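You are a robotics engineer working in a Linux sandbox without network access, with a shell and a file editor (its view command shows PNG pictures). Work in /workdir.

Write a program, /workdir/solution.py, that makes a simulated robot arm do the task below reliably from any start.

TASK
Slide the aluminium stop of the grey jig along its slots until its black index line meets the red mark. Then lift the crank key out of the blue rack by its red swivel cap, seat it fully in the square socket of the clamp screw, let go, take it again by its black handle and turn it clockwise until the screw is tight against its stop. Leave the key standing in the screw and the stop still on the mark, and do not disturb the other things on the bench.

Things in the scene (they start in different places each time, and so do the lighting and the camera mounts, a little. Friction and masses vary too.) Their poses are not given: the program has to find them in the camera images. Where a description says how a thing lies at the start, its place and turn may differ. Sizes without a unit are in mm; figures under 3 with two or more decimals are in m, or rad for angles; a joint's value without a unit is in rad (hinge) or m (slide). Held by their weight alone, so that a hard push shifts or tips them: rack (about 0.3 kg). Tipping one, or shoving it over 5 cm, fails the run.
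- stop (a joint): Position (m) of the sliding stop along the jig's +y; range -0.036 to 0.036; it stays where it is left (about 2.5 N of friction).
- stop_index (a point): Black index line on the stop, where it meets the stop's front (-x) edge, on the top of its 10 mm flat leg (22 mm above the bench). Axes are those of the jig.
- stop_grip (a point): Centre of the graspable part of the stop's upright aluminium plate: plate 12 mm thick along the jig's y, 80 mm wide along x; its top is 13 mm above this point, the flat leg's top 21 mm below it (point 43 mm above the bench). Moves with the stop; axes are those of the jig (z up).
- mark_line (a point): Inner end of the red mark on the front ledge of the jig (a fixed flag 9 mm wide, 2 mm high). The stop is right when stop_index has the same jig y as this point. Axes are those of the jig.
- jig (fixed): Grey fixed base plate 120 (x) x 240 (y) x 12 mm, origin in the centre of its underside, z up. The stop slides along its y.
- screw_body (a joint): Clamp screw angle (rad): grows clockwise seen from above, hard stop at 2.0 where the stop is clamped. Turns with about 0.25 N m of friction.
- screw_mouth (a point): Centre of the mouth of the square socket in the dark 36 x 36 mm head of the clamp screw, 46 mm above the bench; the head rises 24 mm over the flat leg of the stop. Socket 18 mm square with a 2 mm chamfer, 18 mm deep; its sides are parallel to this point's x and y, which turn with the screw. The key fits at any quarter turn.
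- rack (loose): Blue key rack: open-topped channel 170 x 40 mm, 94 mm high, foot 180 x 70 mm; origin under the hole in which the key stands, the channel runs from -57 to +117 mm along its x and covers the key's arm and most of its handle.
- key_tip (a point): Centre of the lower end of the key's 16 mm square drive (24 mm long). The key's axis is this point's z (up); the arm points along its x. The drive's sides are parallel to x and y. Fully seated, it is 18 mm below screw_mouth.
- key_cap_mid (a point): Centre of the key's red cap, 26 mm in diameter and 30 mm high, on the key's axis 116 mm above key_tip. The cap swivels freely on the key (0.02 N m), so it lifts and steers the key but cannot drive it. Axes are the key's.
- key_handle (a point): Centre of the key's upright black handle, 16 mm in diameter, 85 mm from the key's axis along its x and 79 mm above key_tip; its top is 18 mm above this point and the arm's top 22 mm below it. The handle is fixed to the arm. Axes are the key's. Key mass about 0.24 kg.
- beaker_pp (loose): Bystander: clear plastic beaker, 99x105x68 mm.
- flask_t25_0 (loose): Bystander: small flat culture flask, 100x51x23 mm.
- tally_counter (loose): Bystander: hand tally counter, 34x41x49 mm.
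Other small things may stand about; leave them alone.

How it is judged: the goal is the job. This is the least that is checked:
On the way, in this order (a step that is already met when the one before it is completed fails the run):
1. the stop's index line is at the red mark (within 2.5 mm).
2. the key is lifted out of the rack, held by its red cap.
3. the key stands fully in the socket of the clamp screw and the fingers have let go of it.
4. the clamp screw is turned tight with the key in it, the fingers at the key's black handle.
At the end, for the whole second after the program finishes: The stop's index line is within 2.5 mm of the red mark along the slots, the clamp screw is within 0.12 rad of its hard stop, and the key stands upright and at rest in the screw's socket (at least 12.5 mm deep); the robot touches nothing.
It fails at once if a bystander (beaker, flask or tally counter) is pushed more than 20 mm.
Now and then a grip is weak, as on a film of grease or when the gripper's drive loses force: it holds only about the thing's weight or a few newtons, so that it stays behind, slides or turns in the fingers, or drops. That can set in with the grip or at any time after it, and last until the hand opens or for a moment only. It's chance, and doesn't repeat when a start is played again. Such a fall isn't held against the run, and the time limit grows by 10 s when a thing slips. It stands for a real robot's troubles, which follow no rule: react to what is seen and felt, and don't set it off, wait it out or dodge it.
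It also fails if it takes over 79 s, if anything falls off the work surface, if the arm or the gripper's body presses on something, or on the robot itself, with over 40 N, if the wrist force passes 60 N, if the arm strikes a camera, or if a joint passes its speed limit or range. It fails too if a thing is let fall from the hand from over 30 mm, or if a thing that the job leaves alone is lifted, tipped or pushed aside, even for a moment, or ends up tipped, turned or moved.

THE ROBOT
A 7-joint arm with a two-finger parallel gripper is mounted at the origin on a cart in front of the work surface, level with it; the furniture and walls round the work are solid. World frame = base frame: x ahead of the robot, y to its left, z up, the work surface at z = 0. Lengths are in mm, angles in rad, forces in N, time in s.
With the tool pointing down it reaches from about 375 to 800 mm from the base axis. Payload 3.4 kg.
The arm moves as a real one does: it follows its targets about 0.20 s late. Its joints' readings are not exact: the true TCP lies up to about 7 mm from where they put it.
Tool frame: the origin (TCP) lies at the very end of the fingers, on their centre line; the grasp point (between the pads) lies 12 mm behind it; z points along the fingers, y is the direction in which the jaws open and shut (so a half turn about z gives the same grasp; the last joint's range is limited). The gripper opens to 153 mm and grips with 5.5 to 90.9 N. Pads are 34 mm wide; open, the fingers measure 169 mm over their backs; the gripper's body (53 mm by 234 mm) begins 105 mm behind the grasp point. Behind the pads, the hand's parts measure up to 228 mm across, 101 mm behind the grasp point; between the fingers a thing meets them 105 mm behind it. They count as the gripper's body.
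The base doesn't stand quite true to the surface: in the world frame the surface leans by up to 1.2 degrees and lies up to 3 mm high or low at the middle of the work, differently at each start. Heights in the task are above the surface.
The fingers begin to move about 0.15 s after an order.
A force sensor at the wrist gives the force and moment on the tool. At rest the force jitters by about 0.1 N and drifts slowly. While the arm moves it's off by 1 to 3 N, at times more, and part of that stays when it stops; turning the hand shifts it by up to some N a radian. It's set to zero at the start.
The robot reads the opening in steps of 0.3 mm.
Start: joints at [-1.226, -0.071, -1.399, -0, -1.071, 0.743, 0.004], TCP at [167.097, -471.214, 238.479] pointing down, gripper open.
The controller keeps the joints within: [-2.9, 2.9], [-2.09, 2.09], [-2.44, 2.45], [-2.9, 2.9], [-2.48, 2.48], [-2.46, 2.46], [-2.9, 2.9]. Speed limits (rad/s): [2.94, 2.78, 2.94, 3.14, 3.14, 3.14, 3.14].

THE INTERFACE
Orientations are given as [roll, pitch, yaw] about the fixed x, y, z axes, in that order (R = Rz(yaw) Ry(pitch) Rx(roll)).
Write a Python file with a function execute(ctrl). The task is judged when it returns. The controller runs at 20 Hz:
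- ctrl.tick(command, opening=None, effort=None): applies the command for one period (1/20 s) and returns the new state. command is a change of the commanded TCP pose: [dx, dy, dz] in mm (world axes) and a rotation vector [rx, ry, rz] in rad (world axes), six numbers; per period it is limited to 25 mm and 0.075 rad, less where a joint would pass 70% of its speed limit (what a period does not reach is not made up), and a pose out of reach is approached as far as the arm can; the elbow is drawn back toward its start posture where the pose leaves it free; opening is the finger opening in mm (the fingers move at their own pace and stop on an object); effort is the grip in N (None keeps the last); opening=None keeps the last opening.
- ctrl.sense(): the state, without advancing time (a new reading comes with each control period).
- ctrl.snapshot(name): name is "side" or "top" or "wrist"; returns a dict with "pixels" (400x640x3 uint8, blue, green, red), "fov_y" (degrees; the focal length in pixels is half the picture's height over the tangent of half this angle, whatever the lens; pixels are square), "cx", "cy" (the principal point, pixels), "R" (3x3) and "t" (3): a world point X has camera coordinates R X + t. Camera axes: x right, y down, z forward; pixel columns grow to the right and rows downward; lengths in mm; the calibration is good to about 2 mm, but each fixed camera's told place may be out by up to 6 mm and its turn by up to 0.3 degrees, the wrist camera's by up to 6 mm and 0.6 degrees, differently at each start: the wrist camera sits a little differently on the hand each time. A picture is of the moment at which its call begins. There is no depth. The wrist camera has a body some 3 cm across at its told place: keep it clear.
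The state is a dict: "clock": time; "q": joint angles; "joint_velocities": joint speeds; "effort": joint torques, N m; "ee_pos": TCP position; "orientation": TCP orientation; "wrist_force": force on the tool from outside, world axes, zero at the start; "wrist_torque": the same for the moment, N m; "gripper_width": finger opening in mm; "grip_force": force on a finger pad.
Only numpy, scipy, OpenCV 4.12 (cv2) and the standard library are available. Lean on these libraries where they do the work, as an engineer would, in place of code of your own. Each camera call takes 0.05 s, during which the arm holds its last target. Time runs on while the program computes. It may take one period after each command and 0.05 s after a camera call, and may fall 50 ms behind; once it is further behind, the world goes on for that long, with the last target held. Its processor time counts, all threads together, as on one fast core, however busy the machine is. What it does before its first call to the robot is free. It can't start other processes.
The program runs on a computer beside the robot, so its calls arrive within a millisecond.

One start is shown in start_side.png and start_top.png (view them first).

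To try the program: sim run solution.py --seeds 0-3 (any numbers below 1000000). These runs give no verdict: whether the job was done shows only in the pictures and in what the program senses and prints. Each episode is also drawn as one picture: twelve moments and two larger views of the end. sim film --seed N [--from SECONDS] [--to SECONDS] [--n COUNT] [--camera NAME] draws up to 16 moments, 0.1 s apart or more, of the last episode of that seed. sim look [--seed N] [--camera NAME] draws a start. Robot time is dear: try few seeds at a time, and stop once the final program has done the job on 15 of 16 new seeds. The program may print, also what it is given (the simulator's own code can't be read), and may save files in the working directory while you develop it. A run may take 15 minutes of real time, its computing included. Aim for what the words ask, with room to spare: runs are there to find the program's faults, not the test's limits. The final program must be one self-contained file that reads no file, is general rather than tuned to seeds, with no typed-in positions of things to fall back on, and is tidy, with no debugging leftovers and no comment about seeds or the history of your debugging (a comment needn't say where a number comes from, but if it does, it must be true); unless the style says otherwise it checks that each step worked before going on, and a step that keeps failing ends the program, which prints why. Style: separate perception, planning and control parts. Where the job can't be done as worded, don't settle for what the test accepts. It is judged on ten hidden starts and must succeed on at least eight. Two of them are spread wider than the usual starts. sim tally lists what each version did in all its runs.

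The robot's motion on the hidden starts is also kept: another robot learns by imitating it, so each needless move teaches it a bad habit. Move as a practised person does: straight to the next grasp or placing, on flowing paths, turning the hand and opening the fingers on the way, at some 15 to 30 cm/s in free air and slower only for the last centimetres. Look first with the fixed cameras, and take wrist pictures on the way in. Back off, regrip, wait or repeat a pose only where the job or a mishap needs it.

View /workdir/start_side.png

View /workdir/start_top.png

```bash
cd /workdir; ls -la; sim --help; sim run --help; sim look --help; sim film --help; nproc; python3 -V; python3 -c "import scipy,numpy,cv2;print(scipy.__version__,numpy.__version__,cv2.__version__)"
```

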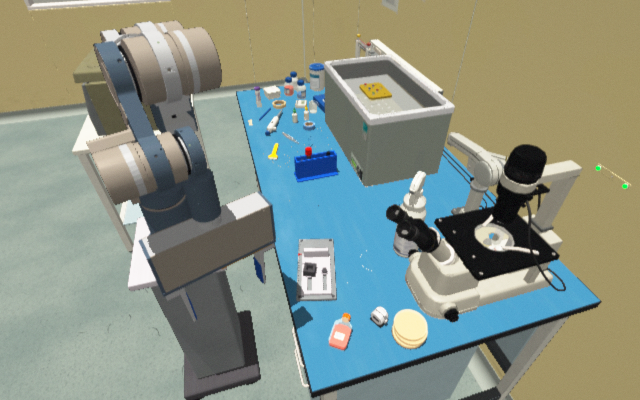

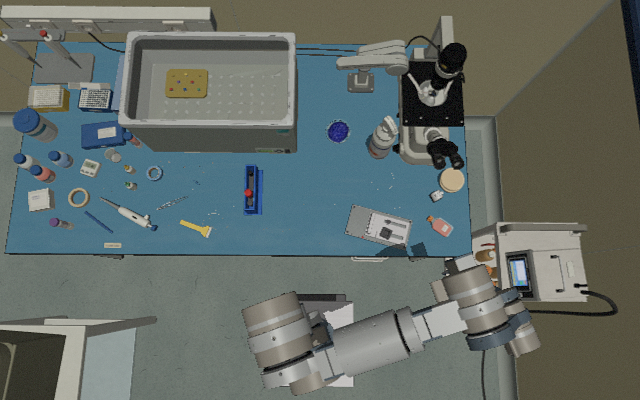

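```text
total 824
drwxr-xr-x  3 agent agent   4096 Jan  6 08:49 .
drwxr-xr-x 23 root  root    4096 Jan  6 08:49 ..
drwxr-xr-x  2 agent agent   4096 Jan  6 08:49 pics
-rw-r--r--  1 agent agent 402288 Jan  1  1970 start_side.png
-rw-r--r--  1 agent agent 422209 Jan  1  1970 start_top.png
usage: sim [-h] {run,look,film,tally} ...

positional arguments:
  {run,look,film,tally}

options:
  -h, --help            show this help message and exit
usage: sim run [-h] [--seeds SEEDS] [--film] program

positional arguments:
  program

options:
  -h, --help     show this help message and exit
  --seeds SEEDS
  --film
usage: sim look [-h] [--seed SEED] [--camera CAMERA]

options:
  -h, --help       show this help message and exit
  --seed SEED
  --camera CAMERA
usage: sim film [-h] [--seed SEED] [--from START] [--to STOP] [--n N]
                [--camera CAMERA]

options:
  -h, --help       show this help message and exit
  --seed SEED
  --from START
  --to STOP
  --n N
  --camera CAMERA
4
Python 3.13.15
1.16.1 2.3.5 4.12.0
```

```bash
cd /workdir; for s in 0 1 2 3; do sim look --seed $s; done; sim look --seed 0 --camera wrist; ls pics; sim tally
```

```text
picture: /workdir/pics/look_1.png
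picture: /workdir/pics/look_2.png
picture: /workdir/pics/look_3.png
picture: /workdir/pics/look_4.png
picture: /workdir/pics/look_5.png
look_1.png
look_2.png
look_3.png
look_4.png
look_5.png
no runs yet
```

View /workdir/pics/look_1.png

View /workdir/pics/look_2.png

View /workdir/pics/look_3.png

View /workdir/pics/look_5.png

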